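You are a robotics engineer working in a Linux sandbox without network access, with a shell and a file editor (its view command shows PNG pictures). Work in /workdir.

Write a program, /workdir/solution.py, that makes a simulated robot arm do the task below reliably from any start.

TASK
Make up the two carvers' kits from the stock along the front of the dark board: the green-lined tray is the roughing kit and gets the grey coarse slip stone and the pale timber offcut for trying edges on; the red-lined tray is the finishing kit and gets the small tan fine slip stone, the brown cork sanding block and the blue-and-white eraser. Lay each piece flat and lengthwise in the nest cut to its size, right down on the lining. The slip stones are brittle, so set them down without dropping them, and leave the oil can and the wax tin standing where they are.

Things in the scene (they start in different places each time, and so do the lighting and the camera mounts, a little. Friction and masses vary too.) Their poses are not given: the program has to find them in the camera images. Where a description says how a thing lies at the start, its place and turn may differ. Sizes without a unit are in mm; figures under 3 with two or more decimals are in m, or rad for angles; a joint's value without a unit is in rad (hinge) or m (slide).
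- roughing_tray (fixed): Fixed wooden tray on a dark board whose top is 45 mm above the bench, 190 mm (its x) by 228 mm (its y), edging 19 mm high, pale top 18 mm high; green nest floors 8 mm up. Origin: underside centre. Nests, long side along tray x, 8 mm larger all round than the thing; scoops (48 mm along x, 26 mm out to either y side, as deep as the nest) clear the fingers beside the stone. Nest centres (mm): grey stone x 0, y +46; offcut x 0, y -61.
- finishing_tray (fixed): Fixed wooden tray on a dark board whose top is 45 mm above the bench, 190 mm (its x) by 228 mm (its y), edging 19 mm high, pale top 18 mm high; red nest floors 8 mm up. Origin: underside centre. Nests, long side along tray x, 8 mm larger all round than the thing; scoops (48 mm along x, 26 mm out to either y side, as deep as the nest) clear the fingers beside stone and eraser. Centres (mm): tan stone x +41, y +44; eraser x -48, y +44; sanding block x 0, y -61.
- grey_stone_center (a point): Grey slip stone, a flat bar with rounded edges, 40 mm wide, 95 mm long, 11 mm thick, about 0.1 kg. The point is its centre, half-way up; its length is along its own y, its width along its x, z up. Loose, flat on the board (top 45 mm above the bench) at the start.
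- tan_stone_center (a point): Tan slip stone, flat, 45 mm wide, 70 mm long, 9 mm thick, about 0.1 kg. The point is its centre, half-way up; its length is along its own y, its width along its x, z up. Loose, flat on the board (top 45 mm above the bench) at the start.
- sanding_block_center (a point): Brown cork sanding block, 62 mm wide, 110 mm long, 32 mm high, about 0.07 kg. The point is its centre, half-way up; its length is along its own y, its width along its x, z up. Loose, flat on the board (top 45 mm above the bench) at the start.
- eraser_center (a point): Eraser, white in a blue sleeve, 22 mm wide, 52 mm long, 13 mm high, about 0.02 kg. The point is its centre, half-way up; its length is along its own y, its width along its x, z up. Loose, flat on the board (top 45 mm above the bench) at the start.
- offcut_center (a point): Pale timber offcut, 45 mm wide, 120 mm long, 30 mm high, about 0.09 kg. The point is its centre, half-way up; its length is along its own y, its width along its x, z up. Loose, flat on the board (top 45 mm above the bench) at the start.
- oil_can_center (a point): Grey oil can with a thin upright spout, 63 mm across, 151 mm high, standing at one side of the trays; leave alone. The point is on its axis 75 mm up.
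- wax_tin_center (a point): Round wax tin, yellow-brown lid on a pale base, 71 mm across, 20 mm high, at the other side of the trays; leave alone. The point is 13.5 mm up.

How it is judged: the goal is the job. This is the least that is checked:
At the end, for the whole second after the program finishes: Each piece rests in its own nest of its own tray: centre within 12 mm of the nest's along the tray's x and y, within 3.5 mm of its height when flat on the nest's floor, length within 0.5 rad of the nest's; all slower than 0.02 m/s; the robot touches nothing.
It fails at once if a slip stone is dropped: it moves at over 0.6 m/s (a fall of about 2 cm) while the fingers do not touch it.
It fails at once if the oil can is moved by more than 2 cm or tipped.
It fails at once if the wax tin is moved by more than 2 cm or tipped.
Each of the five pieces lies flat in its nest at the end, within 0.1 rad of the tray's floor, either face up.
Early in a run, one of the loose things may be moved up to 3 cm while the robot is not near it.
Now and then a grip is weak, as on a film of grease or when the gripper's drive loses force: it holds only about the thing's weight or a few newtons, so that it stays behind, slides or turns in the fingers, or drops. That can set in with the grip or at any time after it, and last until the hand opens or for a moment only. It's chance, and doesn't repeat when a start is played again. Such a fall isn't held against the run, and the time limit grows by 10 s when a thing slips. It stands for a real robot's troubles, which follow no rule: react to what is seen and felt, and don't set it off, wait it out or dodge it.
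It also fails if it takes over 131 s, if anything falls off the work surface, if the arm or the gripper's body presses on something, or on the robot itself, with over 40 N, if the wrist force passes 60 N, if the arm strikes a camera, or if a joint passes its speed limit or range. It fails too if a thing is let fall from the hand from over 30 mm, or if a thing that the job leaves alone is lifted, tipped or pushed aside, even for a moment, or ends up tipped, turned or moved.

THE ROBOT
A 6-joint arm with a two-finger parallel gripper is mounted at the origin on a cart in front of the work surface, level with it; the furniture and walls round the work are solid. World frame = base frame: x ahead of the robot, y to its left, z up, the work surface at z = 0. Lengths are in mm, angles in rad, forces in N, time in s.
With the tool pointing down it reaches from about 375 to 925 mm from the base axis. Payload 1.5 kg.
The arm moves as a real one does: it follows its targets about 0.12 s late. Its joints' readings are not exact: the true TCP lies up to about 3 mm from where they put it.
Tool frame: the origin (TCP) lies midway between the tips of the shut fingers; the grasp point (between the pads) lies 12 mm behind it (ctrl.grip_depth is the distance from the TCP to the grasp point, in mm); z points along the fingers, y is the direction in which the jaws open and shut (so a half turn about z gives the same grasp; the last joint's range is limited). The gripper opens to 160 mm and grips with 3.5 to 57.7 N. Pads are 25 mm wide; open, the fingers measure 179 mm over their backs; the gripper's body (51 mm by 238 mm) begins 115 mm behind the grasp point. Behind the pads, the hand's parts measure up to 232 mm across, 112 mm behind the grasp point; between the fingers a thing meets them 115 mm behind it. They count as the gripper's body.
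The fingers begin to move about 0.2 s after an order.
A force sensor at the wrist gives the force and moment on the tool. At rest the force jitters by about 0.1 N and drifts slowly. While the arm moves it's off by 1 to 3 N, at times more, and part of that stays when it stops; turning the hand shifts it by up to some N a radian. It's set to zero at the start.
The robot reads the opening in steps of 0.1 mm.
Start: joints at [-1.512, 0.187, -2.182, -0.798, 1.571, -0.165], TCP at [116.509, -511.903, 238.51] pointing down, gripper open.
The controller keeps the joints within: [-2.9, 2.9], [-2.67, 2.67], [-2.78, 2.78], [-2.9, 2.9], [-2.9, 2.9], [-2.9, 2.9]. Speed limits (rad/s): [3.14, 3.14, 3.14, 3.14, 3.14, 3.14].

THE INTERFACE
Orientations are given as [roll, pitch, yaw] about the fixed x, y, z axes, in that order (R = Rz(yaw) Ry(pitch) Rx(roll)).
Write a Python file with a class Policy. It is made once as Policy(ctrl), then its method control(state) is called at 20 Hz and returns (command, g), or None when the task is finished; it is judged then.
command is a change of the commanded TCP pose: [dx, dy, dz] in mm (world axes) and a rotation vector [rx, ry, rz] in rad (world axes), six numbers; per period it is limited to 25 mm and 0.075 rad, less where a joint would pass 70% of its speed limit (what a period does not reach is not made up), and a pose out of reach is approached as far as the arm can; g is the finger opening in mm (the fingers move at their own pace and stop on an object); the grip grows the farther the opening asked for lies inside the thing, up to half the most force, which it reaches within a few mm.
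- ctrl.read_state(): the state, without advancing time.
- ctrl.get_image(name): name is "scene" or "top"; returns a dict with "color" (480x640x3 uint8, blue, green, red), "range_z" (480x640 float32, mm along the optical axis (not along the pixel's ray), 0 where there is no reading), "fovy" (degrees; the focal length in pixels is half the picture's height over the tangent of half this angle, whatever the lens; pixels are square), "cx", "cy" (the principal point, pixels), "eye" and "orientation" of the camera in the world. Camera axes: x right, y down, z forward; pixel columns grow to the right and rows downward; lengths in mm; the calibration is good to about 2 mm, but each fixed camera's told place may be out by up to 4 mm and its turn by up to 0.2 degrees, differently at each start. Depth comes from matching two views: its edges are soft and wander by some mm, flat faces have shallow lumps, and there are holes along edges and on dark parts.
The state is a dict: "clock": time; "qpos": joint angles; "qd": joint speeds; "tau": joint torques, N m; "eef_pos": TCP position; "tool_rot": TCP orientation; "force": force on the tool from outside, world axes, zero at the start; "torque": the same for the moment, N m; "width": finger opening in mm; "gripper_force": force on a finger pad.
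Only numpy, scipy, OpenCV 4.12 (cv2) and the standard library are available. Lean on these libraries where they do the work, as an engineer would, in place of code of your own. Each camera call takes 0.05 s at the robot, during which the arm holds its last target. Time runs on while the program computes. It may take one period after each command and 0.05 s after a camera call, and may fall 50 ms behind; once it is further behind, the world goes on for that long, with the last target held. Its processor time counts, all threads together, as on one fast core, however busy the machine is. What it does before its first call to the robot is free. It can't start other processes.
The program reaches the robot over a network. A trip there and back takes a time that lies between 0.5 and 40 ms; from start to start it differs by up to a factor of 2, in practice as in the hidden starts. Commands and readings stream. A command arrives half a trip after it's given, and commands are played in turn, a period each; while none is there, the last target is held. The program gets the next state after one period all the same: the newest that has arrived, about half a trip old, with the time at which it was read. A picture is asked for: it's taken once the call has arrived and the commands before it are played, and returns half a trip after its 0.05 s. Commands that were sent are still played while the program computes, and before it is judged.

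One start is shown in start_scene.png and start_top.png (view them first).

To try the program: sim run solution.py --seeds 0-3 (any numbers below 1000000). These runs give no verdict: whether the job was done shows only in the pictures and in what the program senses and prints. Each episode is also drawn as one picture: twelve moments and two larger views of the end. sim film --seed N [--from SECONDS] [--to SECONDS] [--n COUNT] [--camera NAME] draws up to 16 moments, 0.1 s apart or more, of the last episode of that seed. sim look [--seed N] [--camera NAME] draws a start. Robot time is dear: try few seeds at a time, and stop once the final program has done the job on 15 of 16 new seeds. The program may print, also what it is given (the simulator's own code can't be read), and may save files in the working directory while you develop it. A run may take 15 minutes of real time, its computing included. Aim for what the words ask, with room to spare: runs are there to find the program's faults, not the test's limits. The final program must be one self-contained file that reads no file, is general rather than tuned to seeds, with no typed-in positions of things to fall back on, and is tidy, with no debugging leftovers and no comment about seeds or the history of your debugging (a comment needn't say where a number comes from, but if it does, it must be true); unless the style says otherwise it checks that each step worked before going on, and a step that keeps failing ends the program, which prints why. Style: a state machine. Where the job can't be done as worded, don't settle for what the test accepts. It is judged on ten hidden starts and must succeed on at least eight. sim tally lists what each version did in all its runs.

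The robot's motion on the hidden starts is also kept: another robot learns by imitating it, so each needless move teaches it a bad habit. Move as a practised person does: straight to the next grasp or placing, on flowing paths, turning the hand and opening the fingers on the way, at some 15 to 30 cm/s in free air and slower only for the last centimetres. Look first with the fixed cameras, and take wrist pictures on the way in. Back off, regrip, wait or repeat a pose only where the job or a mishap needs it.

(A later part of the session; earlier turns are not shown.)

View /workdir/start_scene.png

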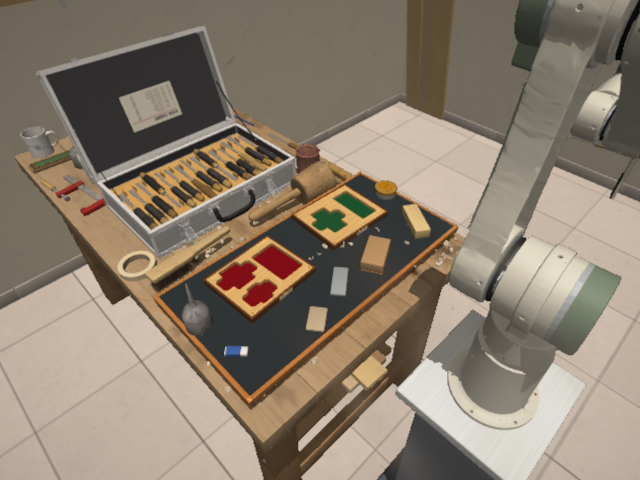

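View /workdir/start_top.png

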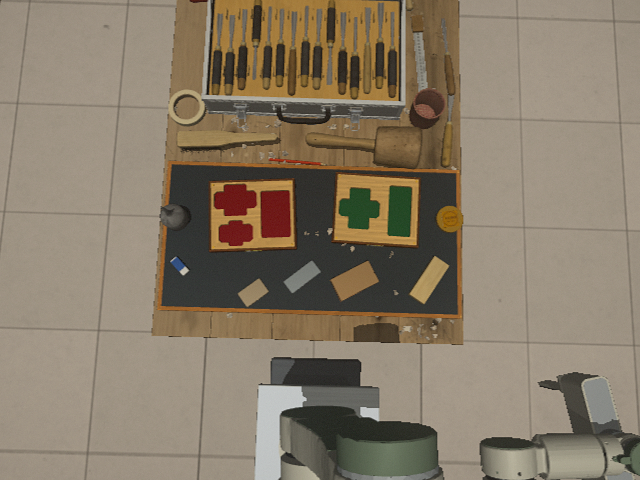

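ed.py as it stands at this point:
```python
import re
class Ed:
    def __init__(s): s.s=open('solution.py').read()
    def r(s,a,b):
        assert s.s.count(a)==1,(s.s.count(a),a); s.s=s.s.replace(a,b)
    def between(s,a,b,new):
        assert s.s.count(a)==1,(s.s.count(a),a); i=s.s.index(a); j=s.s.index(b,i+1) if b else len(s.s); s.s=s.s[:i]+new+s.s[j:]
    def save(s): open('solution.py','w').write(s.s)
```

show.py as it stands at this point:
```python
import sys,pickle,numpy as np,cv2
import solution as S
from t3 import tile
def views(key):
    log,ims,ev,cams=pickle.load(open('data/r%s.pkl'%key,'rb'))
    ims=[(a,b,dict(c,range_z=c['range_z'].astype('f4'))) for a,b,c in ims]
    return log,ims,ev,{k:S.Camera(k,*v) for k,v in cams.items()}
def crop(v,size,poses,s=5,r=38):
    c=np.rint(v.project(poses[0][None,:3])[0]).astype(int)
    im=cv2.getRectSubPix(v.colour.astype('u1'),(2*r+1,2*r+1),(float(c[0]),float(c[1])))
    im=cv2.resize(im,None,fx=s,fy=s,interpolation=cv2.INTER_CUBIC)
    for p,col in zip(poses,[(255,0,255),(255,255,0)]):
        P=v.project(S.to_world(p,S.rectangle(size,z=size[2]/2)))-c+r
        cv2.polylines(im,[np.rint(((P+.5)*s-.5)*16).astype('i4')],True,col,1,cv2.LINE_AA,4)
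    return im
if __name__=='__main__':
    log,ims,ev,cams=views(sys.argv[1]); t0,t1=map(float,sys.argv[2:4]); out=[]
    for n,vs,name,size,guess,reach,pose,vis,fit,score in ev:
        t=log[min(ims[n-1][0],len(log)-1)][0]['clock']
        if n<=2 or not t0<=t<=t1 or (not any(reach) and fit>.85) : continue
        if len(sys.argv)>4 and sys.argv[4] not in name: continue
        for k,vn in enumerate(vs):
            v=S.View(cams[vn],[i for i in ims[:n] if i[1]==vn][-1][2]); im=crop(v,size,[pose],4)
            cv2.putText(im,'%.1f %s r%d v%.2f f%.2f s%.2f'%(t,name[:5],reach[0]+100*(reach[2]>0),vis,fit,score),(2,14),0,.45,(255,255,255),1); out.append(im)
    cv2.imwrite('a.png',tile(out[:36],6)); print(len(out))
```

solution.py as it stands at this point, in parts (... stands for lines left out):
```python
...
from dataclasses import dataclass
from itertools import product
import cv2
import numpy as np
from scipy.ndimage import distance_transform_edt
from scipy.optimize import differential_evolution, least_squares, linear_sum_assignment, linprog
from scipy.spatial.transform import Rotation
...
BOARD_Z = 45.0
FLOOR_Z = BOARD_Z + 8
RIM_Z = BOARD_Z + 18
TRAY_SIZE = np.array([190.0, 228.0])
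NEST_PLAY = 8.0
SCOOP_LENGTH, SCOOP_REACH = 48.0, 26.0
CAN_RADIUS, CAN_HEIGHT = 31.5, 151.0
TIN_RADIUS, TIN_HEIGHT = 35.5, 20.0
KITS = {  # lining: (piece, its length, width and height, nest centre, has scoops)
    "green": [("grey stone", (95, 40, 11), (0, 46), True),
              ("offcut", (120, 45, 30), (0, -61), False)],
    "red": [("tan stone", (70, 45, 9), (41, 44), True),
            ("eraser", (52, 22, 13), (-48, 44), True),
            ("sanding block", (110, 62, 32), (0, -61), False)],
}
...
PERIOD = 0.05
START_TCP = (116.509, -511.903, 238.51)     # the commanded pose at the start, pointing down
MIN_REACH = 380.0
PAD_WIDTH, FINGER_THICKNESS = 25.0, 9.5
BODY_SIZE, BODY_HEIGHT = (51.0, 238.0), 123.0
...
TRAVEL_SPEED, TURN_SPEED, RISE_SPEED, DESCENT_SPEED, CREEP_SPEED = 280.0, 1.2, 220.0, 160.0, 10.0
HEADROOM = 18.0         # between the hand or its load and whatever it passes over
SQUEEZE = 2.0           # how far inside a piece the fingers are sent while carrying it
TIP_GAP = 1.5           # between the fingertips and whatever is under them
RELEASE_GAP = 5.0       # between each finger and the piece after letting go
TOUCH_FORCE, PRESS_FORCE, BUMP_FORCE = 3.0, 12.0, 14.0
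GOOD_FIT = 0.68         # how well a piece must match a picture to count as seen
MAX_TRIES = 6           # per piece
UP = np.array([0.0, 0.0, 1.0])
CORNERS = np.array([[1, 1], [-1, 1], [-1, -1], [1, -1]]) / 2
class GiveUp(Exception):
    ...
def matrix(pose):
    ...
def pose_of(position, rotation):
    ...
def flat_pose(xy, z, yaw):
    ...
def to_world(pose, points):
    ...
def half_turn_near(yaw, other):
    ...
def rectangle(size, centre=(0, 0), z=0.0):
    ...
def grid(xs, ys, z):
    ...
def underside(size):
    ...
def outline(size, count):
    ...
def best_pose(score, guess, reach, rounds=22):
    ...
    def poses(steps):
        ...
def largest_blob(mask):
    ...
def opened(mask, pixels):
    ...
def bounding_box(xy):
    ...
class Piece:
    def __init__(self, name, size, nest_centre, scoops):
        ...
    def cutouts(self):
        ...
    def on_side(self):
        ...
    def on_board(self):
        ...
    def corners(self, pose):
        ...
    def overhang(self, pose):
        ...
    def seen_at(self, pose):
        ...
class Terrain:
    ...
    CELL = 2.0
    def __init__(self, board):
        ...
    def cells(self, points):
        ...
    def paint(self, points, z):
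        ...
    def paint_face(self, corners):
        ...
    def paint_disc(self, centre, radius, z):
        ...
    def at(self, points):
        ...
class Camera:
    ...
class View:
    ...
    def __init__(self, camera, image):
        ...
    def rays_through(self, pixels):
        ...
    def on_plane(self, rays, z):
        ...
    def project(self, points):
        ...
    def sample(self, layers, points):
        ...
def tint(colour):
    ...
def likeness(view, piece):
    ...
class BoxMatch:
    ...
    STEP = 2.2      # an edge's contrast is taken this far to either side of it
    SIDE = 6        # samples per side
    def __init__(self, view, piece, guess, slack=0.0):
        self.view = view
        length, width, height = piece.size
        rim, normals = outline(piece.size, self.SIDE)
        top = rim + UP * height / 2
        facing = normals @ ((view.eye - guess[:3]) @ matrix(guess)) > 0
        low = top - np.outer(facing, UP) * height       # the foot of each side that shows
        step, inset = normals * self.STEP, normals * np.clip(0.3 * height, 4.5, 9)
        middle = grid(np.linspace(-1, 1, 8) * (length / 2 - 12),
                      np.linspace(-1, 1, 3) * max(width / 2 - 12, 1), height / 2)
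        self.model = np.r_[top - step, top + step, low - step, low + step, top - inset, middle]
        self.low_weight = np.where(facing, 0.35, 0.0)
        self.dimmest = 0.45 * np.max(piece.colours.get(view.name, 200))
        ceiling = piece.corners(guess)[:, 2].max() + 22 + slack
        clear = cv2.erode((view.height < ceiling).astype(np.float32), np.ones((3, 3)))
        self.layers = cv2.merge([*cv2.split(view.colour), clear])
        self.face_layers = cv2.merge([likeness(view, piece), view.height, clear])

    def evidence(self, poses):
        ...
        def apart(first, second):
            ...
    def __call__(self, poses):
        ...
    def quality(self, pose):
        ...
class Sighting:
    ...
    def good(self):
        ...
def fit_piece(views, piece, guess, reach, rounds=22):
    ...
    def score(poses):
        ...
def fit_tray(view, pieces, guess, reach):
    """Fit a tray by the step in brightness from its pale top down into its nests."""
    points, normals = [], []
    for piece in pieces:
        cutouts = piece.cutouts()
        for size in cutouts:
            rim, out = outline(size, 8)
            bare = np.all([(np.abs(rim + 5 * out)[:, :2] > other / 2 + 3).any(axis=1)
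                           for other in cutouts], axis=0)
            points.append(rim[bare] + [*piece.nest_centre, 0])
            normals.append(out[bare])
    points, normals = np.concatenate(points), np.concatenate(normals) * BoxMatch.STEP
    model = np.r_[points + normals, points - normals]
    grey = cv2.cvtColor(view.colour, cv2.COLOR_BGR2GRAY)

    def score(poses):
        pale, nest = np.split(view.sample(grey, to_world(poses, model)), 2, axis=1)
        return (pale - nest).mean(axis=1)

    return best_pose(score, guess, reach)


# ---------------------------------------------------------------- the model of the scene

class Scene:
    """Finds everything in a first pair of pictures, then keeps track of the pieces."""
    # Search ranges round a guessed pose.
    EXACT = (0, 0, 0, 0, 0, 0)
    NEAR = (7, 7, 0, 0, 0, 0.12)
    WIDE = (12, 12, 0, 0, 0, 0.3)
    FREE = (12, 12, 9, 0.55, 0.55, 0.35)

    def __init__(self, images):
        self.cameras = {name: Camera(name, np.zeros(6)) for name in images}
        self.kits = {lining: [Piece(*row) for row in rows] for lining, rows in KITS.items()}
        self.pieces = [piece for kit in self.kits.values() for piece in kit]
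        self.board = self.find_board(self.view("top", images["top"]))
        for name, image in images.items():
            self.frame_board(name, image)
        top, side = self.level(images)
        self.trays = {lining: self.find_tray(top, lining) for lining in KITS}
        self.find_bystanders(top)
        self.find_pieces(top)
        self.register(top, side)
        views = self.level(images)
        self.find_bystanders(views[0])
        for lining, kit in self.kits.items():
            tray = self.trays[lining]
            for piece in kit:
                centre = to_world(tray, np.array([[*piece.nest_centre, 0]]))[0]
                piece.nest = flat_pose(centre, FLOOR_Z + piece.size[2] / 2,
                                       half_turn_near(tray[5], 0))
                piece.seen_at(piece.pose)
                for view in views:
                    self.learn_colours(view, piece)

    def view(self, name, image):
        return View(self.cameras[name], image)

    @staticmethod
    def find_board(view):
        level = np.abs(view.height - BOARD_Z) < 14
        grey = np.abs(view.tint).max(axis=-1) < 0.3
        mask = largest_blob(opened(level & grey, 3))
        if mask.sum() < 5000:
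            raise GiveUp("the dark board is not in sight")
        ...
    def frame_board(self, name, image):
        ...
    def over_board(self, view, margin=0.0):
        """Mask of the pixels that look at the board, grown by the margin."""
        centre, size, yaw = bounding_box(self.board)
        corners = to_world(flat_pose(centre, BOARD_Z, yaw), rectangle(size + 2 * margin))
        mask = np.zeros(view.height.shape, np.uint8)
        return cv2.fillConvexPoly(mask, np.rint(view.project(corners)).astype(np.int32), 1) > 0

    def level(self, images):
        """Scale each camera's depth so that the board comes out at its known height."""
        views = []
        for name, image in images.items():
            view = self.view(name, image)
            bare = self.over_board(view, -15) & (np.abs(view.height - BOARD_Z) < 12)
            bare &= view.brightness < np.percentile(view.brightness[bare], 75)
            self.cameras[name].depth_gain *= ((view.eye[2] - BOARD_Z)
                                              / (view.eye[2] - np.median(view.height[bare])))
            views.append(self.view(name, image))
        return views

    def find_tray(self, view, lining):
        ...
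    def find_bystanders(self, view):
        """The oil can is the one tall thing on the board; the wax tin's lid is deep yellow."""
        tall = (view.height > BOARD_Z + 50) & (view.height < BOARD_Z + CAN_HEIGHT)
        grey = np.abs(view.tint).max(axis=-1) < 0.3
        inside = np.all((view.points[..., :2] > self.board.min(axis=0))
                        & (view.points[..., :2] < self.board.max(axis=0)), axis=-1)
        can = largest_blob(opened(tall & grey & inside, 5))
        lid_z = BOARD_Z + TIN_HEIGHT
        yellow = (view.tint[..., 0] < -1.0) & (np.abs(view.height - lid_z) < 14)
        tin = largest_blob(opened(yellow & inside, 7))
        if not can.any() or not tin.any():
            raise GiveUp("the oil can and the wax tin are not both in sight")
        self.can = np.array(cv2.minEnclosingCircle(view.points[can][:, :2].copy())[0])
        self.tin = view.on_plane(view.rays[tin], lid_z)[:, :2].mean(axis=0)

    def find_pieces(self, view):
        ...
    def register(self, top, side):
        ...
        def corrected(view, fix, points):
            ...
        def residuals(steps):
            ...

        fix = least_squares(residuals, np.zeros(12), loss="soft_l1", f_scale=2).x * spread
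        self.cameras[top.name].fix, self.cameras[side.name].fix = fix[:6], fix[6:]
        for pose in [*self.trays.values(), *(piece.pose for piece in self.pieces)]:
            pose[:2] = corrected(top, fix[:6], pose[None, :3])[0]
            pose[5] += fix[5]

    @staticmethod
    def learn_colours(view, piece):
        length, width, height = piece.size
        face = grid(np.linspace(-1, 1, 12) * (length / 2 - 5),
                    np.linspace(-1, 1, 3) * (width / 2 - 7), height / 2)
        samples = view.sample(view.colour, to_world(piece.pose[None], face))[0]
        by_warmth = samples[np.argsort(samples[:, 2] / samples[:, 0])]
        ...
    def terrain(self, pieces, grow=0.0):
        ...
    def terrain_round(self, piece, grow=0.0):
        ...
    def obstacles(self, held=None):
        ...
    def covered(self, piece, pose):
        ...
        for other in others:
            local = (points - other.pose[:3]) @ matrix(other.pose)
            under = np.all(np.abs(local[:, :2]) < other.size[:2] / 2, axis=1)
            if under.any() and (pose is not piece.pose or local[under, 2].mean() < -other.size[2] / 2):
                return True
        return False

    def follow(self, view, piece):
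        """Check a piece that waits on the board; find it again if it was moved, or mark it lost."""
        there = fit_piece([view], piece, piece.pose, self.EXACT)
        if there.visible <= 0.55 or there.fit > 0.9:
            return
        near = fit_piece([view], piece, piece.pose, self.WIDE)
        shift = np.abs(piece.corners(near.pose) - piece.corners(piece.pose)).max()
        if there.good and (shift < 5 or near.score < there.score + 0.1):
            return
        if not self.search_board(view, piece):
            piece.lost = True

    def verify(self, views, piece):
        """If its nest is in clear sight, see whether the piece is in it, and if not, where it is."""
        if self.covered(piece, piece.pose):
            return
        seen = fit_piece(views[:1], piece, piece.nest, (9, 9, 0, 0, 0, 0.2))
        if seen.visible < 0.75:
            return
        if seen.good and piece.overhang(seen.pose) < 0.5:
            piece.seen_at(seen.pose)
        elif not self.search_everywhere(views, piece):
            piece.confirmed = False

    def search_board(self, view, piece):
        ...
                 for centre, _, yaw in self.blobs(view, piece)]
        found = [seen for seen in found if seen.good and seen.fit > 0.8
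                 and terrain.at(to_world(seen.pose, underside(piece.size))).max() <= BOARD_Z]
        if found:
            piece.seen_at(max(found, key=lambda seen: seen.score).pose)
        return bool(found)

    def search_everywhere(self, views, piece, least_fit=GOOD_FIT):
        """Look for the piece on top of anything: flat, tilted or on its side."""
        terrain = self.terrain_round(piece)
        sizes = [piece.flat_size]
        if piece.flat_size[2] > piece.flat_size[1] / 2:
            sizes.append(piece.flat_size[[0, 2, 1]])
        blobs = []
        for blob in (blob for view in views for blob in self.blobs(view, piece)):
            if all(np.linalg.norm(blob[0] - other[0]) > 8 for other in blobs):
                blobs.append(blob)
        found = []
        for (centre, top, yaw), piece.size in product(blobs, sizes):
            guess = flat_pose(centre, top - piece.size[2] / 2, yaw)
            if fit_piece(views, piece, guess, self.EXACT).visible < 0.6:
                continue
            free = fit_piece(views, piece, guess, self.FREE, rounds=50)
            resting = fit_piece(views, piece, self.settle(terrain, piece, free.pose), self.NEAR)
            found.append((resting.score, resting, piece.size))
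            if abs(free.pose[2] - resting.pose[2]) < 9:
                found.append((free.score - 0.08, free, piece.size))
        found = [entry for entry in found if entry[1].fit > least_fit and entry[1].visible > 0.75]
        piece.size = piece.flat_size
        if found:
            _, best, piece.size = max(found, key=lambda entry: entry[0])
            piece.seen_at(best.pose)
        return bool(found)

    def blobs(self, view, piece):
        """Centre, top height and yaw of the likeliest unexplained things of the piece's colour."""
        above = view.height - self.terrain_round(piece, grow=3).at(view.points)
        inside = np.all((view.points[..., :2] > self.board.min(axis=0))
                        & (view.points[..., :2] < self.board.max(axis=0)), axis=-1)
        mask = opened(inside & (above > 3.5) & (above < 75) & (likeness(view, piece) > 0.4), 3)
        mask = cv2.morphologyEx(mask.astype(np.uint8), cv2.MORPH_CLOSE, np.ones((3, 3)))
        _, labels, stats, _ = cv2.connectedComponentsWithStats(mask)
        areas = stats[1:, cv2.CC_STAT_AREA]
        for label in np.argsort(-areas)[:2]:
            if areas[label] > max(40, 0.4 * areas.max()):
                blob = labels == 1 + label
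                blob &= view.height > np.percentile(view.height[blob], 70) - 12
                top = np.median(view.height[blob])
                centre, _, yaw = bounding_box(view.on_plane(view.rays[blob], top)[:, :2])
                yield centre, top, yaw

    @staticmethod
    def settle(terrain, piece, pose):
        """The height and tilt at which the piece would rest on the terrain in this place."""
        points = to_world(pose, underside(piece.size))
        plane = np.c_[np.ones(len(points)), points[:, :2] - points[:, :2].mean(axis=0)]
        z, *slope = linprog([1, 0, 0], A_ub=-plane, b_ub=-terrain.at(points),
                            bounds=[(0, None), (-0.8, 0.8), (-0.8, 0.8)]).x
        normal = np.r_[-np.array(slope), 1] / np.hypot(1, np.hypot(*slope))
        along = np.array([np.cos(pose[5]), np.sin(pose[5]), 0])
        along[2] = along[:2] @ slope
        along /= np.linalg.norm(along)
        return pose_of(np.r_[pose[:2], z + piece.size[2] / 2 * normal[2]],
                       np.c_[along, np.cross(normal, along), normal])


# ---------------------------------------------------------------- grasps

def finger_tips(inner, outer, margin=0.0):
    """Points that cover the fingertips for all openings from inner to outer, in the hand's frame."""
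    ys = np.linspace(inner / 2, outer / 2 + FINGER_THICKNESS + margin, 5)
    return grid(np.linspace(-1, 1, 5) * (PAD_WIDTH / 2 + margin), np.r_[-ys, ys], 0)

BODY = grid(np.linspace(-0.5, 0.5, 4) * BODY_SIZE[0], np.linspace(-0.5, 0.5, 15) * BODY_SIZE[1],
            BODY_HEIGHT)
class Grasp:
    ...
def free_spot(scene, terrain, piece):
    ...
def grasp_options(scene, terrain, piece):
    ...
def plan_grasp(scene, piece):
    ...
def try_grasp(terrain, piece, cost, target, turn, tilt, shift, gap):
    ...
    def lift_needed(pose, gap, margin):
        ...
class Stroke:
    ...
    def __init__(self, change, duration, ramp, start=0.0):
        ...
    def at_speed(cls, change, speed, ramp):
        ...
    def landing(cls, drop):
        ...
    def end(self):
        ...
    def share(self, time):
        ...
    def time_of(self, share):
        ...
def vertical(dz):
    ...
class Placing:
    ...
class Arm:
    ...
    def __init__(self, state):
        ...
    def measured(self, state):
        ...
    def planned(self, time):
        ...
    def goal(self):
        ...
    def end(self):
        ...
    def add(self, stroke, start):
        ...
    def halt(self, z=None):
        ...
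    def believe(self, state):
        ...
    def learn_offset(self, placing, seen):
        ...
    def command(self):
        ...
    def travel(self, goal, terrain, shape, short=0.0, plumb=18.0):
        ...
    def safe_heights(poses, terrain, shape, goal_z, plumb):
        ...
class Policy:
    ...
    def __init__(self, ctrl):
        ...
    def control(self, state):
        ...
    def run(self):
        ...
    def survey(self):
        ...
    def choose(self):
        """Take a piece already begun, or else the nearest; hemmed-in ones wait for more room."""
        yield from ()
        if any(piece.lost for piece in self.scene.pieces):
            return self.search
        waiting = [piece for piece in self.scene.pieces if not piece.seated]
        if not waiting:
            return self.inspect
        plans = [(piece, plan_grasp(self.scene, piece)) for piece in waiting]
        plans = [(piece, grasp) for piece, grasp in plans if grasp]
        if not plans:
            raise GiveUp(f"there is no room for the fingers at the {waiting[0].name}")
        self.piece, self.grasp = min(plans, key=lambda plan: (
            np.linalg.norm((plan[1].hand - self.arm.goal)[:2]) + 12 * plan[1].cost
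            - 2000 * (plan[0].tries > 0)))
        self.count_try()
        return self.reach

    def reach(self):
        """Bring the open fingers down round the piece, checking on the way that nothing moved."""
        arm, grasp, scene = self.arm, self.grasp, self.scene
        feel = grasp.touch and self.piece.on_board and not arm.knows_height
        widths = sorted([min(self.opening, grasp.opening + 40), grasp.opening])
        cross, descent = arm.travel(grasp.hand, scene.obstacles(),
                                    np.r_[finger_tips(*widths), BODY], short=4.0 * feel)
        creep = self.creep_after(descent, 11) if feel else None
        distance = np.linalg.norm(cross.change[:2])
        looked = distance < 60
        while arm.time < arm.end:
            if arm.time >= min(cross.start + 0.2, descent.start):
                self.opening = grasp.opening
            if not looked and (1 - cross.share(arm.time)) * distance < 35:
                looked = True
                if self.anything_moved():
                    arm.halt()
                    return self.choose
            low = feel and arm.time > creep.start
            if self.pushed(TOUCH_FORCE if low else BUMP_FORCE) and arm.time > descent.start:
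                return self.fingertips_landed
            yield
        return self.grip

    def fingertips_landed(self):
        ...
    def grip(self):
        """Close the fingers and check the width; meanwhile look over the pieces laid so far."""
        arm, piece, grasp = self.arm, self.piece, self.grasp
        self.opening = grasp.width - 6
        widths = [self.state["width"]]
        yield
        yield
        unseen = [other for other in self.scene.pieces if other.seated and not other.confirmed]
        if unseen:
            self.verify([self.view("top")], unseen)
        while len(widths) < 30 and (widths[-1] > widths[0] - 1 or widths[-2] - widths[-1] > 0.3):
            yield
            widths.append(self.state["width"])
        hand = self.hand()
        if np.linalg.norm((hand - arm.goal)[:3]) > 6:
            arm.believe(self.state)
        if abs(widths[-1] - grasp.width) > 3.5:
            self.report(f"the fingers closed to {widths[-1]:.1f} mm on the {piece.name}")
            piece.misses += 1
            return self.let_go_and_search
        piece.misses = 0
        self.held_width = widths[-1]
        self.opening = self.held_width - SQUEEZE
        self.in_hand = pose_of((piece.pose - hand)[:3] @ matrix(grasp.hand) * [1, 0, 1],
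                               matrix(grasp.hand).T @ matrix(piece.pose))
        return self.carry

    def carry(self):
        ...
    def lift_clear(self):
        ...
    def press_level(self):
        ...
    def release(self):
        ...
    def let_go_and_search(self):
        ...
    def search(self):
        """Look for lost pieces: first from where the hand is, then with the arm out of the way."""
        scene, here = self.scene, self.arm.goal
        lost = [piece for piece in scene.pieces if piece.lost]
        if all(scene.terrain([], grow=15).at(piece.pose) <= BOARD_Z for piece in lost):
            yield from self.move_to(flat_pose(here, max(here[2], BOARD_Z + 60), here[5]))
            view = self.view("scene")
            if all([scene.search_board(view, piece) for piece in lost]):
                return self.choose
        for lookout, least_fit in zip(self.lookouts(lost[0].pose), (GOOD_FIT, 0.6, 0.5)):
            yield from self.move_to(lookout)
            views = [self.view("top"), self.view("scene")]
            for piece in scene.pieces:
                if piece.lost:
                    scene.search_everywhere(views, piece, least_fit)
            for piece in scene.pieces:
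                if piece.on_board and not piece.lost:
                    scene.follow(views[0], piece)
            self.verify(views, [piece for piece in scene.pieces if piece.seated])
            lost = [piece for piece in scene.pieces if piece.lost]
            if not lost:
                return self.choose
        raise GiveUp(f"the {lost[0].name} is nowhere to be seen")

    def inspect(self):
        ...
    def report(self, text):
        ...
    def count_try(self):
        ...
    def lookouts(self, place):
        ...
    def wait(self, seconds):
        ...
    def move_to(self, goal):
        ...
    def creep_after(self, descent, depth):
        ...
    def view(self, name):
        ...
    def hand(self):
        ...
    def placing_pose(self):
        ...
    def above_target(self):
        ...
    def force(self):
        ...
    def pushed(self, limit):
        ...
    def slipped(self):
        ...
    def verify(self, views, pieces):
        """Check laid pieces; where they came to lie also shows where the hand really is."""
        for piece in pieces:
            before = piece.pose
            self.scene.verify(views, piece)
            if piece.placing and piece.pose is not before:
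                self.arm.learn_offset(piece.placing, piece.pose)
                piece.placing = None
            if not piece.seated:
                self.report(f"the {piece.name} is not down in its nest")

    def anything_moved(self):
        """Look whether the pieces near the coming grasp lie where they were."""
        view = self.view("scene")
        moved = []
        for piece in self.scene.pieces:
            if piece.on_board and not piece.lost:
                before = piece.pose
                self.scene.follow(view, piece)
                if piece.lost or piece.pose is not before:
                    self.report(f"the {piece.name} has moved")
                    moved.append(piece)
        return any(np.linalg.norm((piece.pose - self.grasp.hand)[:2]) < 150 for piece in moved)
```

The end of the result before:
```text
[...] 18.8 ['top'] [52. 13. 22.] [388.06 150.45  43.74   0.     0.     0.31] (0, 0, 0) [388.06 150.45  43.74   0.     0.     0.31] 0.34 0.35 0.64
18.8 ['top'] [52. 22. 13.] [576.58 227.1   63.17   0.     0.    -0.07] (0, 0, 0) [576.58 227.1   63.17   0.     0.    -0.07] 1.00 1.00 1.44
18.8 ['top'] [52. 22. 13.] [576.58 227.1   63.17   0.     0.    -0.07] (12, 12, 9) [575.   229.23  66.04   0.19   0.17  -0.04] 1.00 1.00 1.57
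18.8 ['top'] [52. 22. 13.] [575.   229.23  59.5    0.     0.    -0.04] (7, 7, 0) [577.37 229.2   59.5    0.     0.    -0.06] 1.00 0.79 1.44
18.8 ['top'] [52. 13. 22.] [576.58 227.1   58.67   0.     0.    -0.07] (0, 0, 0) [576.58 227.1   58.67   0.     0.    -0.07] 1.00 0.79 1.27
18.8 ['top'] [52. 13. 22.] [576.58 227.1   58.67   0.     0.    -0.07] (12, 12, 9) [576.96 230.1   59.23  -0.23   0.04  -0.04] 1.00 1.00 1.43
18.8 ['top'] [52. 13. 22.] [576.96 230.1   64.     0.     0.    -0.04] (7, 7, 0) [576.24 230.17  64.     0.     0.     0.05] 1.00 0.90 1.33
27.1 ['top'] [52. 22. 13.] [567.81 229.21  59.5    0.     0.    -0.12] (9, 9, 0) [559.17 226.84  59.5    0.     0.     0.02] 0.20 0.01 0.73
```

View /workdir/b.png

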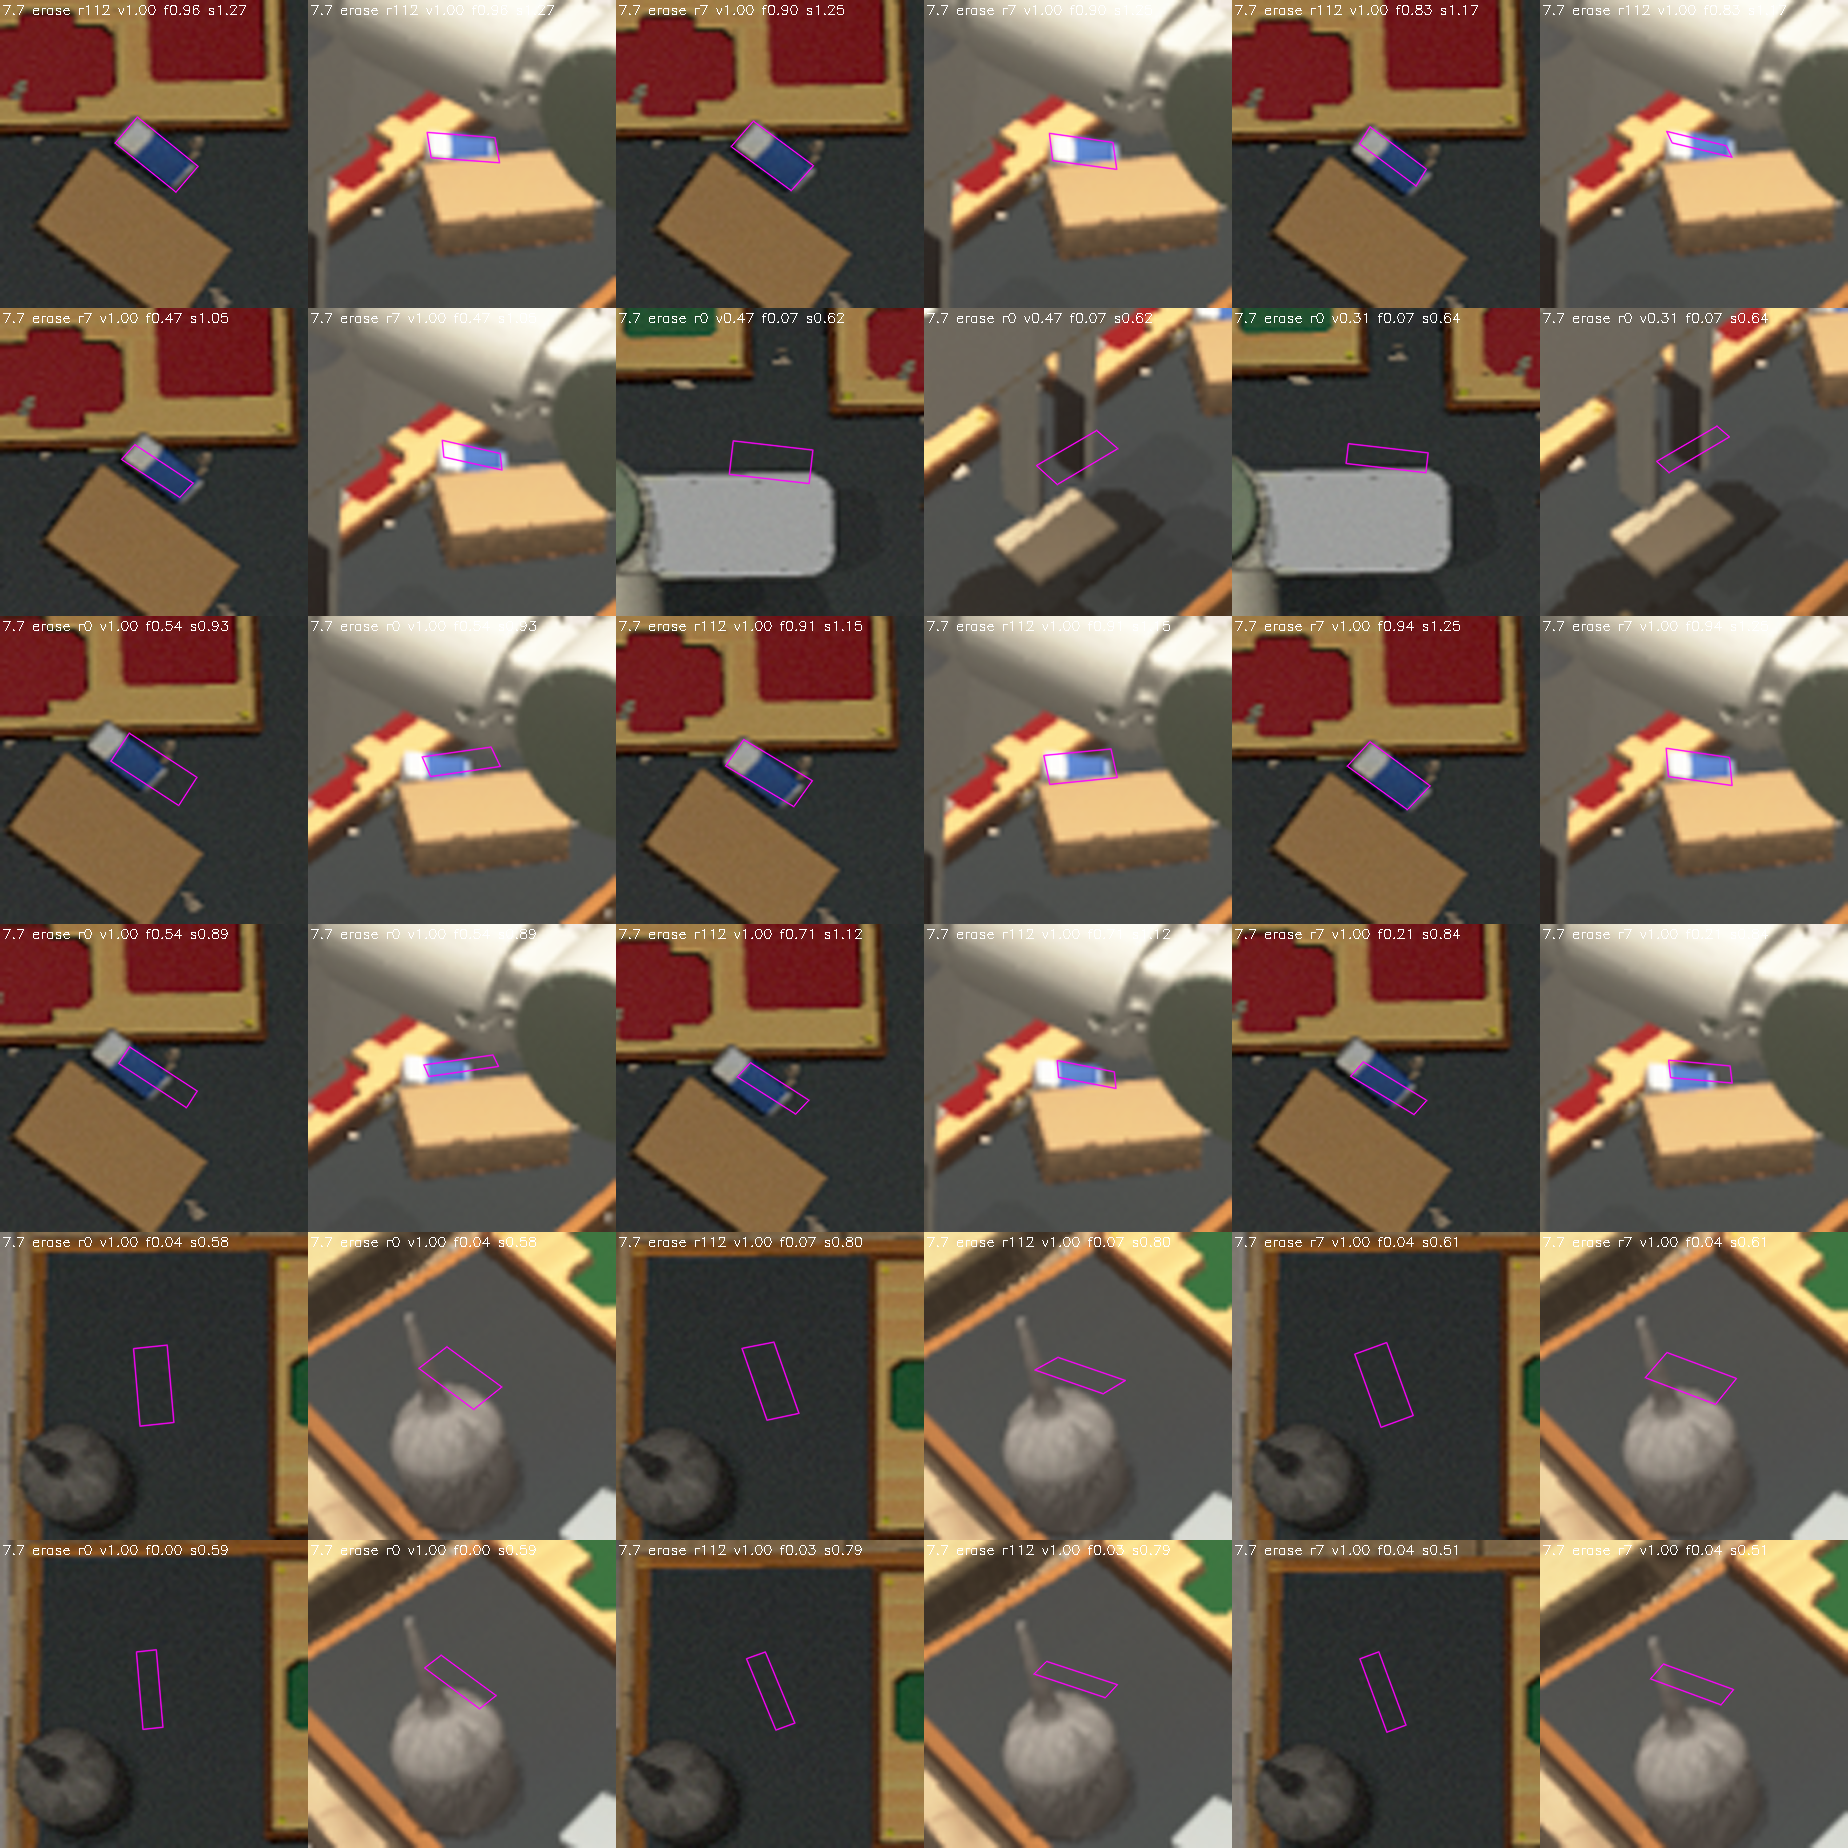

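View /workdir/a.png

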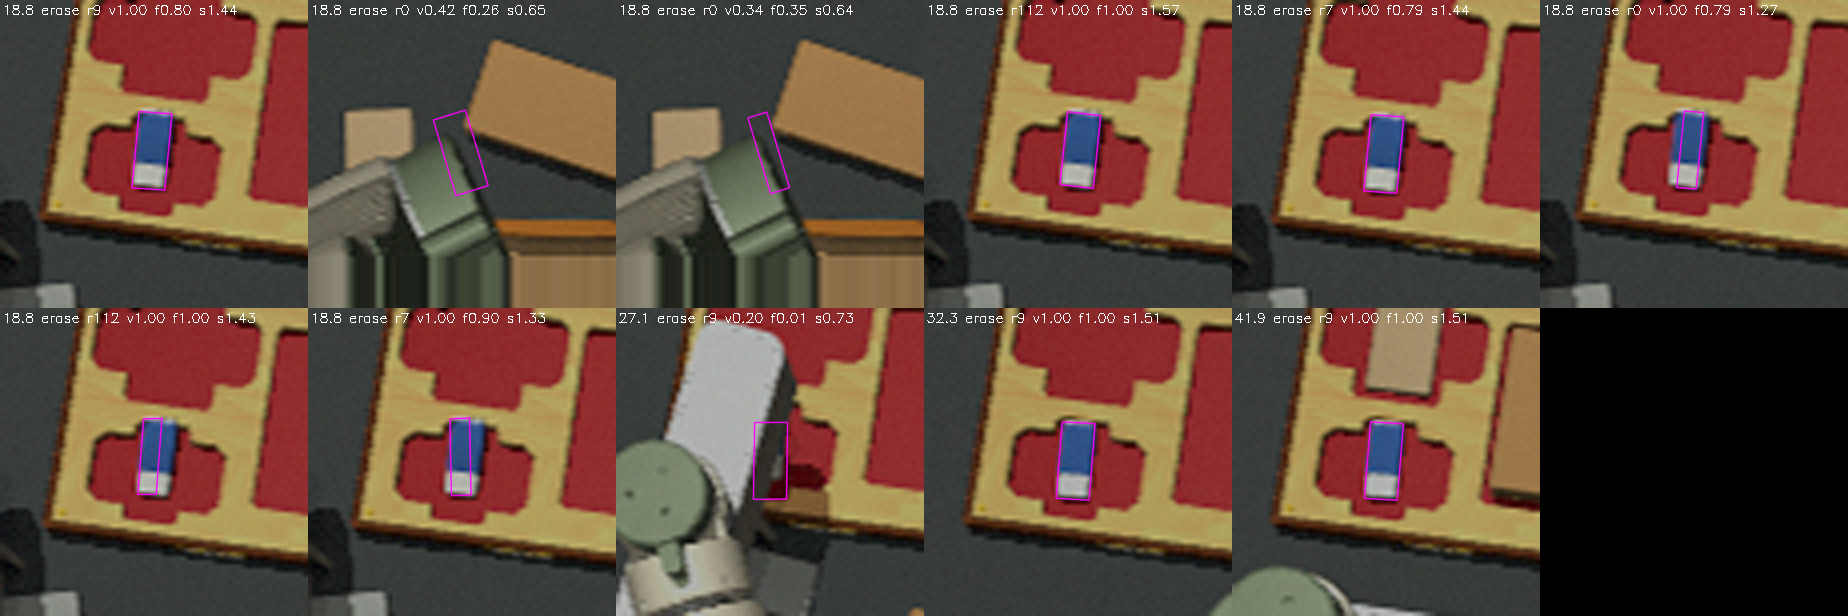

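```bash
cd /workdir; python3 - <<'E'
from ed import Ed
e=Ed()
e.r(".max() + 22 + slack",".max() + 14 + slack")
e.between("    def follow(self","    def verify(self, views, piece):\n",'''    def follow(self, view, piece):
        """Check a piece that waits on the board, and tell whether it has been moved."""
        there = fit_piece([view], piece, piece.pose, self.EXACT)
        if there.visible <= 0.55:
            return False
        if there.fit < 0.9 or view.name == "top":
            near = fit_piece([view], piece, piece.pose, self.WIDE)
            shift = np.abs(piece.corners(near.pose) - piece.corners(piece.pose)).max()
            if not there.good or (shift > 5 and near.score > there.score + 0.1):
                piece.lost = not self.search_board(view, piece)
                return True
            if view.name == "top" and min(near.visible, near.fit) > 0.9:
                piece.seen_at(near.pose)
        return False

''')
e.between("    def search_everywhere(self","    @staticmethod\n    def settle",'''    def search_everywhere(self, views, piece, least_fit=GOOD_FIT):
        """Look for the piece resting on anything: flat, tilted or on its side."""
        terrains = [self.terrain_round(piece, grow) for grow in (0, -3, 3)]
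        places = [(piece.pose[:2], piece.pose[2] + piece.size[2] / 2, piece.pose[5])]
        for view in views:
            places += [blob for blob in self.blobs(view, piece)
                       if all(np.linalg.norm(blob[0] - other[0]) > 8 for other in places[1:])]
        sizes = [piece.flat_size]
        if piece.flat_size[2] > piece.flat_size[1] / 2:
            sizes.append(piece.flat_size[[0, 2, 1]])
        found = []
        for (centre, top, yaw), piece.size in product(places, sizes):
            guess = flat_pose(centre, top - piece.size[2] / 2, yaw)
            rough = fit_piece(views[:1], piece, guess, self.EXACT)
            if rough.visible > 0.6 and rough.fit > 0.25:
                found += [(seen.score - penalty, seen, piece.size)
                          for seen, penalty in self.resting_poses(views, piece, guess, terrains)
                          if seen.fit > least_fit and seen.visible > 0.7]
        piece.size = piece.flat_size
        if found:
            _, best, piece.size = max(found, key=lambda entry: entry[0])
            piece.seen_at(best.pose)
        return bool(found)

    def resting_poses(self, views, piece, guess, terrains):
        """Fits of the ways the piece could lie near the guess, each with a penalty for oddness.

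        Pictures tell a tilt poorly, so it is taken from what the piece rests on. The terrains'
        outlines differ by a few mm, since an edge may or may not just catch it.
        """
        free = fit_piece(views, piece, guess, self.FREE, rounds=45)
        fits, rests = [(free, 0.15)], []
        for terrain in terrains:
            rest = self.settle(terrain, piece, free.pose)
            if all(np.abs(piece.corners(rest) - piece.corners(other)).max() > 2 for other in rests):
                rests.append(rest)
                fits.append((fit_piece(views, piece, rest, self.NEAR), 0.0))
        for seen, penalty in fits:
            points = to_world(seen.pose, underside(piece.size))
            sunk = (terrains[0].at(points) - points[:, 2]).max()
            if sunk > -8:
                yield seen, penalty + 0.015 * max(0, abs(sunk) - 1)

    def blobs(self, view, piece):
        """Centre, top height and yaw of the largest unexplained things of the piece's colour."""
        above = view.height - self.terrain_round(piece, grow=3).at(view.points)
        tall = cv2.dilate((view.height > BOARD_Z + 85).astype(np.uint8), np.ones((5, 5))) > 0
        mask = opened(self.within_board(view) & ~tall & (above > 3.5)
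                      & (likeness(view, piece) > 0.4), 3)
        mask = cv2.morphologyEx(mask.astype(np.uint8), cv2.MORPH_CLOSE, np.ones((3, 3)))
        _, labels, stats, _ = cv2.connectedComponentsWithStats(mask)
        areas = stats[1:, cv2.CC_STAT_AREA]
        for label in np.argsort(-areas)[:4]:
            if areas[label] > piece.size[0] * piece.size[1] / 35:
                blob = labels == 1 + label
                blob &= view.height > np.percentile(view.height[blob], 70) - 12
                top = np.median(view.height[blob])
                centre, _, yaw = bounding_box(view.on_plane(view.rays[blob], top)[:, :2])
                yield centre, top, yaw

''')
e.r('''        inside = np.all((view.points[..., :2] > self.board.min(axis=0))
                        & (view.points[..., :2] < self.board.max(axis=0)), axis=-1)
        can =''','''        inside = self.within_board(view)
        can =''')
e.r('''    def level(self, images):''','''    def within_board(self, view):
        """Mask of the pixels whose points lie straight above the board."""
        low, high = self.board.min(axis=0), self.board.max(axis=0)
        return cv2.inRange(view.points, (*low, 0), (*high, np.inf)) > 0

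    def level(self, images):''')
e.r('''                before = piece.pose
                self.scene.follow(view, piece)
                if piece.lost or piece.pose is not before:
                    self.report(f"the {piece.name} has moved")
                    moved.append(piece)
        return any(np.linalg.norm((piece.pose - self.grasp.hand)[:2]) < 150 for piece in moved)
''','XXX')
e.between("    def anything_moved(self):",None,'''    def follow(self, view, but=None):
        """Check the pieces that wait on the board, and return those that have been moved."""
        moved = [piece for piece in self.scene.pieces if piece is not but and piece.on_board
                 and not piece.lost and self.scene.follow(view, piece)]
        for piece in moved:
            self.report(f"the {piece.name} has been moved")
        return moved
''')
e.r('''                if self.anything_moved():
''','''                moved = self.follow(self.view("scene"))
                if any(np.linalg.norm((piece.pose - grasp.hand)[:2]) < 130 for piece in moved):
''')
e.r('''        unseen = [other for other in self.scene.pieces if other.seated and not other.confirmed]
        if unseen:
            self.verify([self.view("top")], unseen)
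''','''        view = self.view("top")
        self.follow(view, but=piece)
        self.verify([view], [other for other in self.scene.pieces
                             if other.seated and not other.confirmed])
''')
e.r("meanwhile look over the pieces laid so far","meanwhile look over the other pieces")
e.r('''            for piece in scene.pieces:
                if piece.on_board and not piece.lost:
                    scene.follow(views[0], piece)
''','''            self.follow(views[0])
''')
e.r("- 2000 * (plan","- 250 * (plan")
e.r('''        if not plans:
            raise GiveUp(f"there is no room for the fingers at the {waiting[0].name}")
''','''        if not plans:
            self.piece = waiting[0]
            self.report(f"there is no room for the fingers at the {self.piece.name}")
            self.count_try()
            for piece in waiting:
                piece.lost = True
            return self.search
''')
e.save()
E
cat > t6.py <<'E'
import sys,time,numpy as np,cv2,solution as S
from show import *
np.set_printoptions(precision=2,suppress=True,linewidth=200)
# replay searches: key, piece, times
out=[]
for key,name,ts,others in [('32521','eraser',[7.7,13.3,14.9,16.2,21.7,28.1],{}),('29529','eraser',[18.8],{}),('29529','offcut',[6.2],{}),('32521','grey stone',[21.7],{}),('29895','grey stone',[8.2],{}),('29895','tan stone',[15.1],{}),('29787','offcut',[21.5],{}),('29787','grey stone',[7.5],{}),('30762','offcut',[36.9,35.3,44.2],{}),('32516','offcut',[7.0],{})]:
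    log,ims,ev,cams=views(key)
    sc=S.Scene({n:i for _,n,i in ims[:2]}); p=[q for q in sc.pieces if q.name==name][0]
    for t in ts:
        V=[sc.view(n,i) for k,n,i in ims if abs(log[min(k,len(log)-1)][0]['clock']-t)<.12]
        if not V: continue
        p.pose=p.nest.copy(); p.size=p.flat_size; t0=time.process_time(); ok=sc.search_everywhere(V,p); dt=time.process_time()-t0
        g=S.plan_grasp(sc,p)
        print(key,name,t,[v.name for v in V],ok,p.pose,p.size,'%.2fs'%dt,g and (g.cost,g.opening))
        out+=[crop(v,p.size,[p.pose],4) for v in V]
cv2.imwrite('a.png',tile(out,6))
E
python3 t6.py
```

View /workdir/a.png

```text
32521 eraser 7.7 ['top', 'scene'] True [ 494.09 -147.85   62.86   -0.41   -0.34    0.99] [52. 22. 13.] 0.26s (np.float64(15.712034995315474), np.float64(48.0))
32521 eraser 13.3 ['top', 'scene'] True [ 478.59 -135.85   51.5     0.      0.      0.76] [52. 22. 13.] 0.43s None
32521 eraser 14.9 ['top', 'scene'] True [ 477.98 -135.06   51.5     0.      0.      0.79] [52. 22. 13.] 0.20s None
32521 eraser 16.2 ['top', 'scene'] True [ 477.96 -135.34   51.5     0.      0.      0.79] [52. 22. 13.] 0.20s None
32521 eraser 21.7 ['top', 'scene'] True [ 478.04 -135.19   51.5     0.      0.      0.78] [52. 22. 13.] 0.21s None
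32521 eraser 28.1 ['top', 'scene'] True [ 478.59 -135.67   51.5     0.      0.      0.75] [52. 22. 13.] 0.23s None
29529 eraser 18.8 ['top'] True [578.14 228.57  64.57   0.02  -0.24  -0.1 ] [52. 22. 13.] 0.17s (np.float64(7.807081973340151), np.float64(48.0))
29529 offcut 6.2 ['top', 'scene'] True [ 470.55 -230.7    73.23    0.11   -0.2    -0.24] [120.  45.  30.] 0.23s (0.0, np.float64(71.0))
32521 grey stone 21.7 ['top', 'scene'] True [598.44 214.03  67.02   0.14   0.14   0.09] [95. 40. 11.] 0.22s (8.0, np.float64(58.0))
29895 grey stone 8.2 ['top', 'scene'] True [ 501.25 -150.87   65.96    0.08   -0.32   -0.13] [95. 40. 11.] 0.12s (0.0, np.float64(66.0))
29895 tan stone 15.1 ['top'] True [663.74 190.83  62.6   -0.26   0.    -0.15] [70. 45.  9.] 0.18s (np.float64(119.31203499531547), np.float64(96.0))
29787 offcut 21.5 ['top', 'scene'] True [533.84 -41.4   78.5    0.     0.    -0.61] [120.  45.  30.] 0.17s (0.0, np.float64(71.0))
29787 grey stone 7.5 ['top', 'scene'] True [ 568.38 -133.43   69.      0.      0.      0.25] [95. 40. 11.] 0.18s (0.0, np.float64(66.0))
30762 offcut 36.9 ['top', 'scene'] True [405.3  337.05  67.5    0.     0.     1.53] [120.  30.  45.] 0.47s (np.float64(154.42640687119302), np.float64(146.0))
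30762 offcut 35.3 ['scene'] True [405.37 337.29  67.5    0.     0.     1.54] [120.  30.  45.] 0.35s (np.float64(154.42640687119297), np.float64(146.0))
30762 offcut 44.2 ['scene'] True [427.26 322.32  60.     0.     0.     1.54] [120.  45.  30.] 0.11s (0.0, np.float64(71.0))
32516 offcut 7.0 ['top', 'scene'] True [587.25 136.55  78.5    0.     0.     0.04] [120.  45.  30.] 0.64s (0.0, np.float64(71.0))
```

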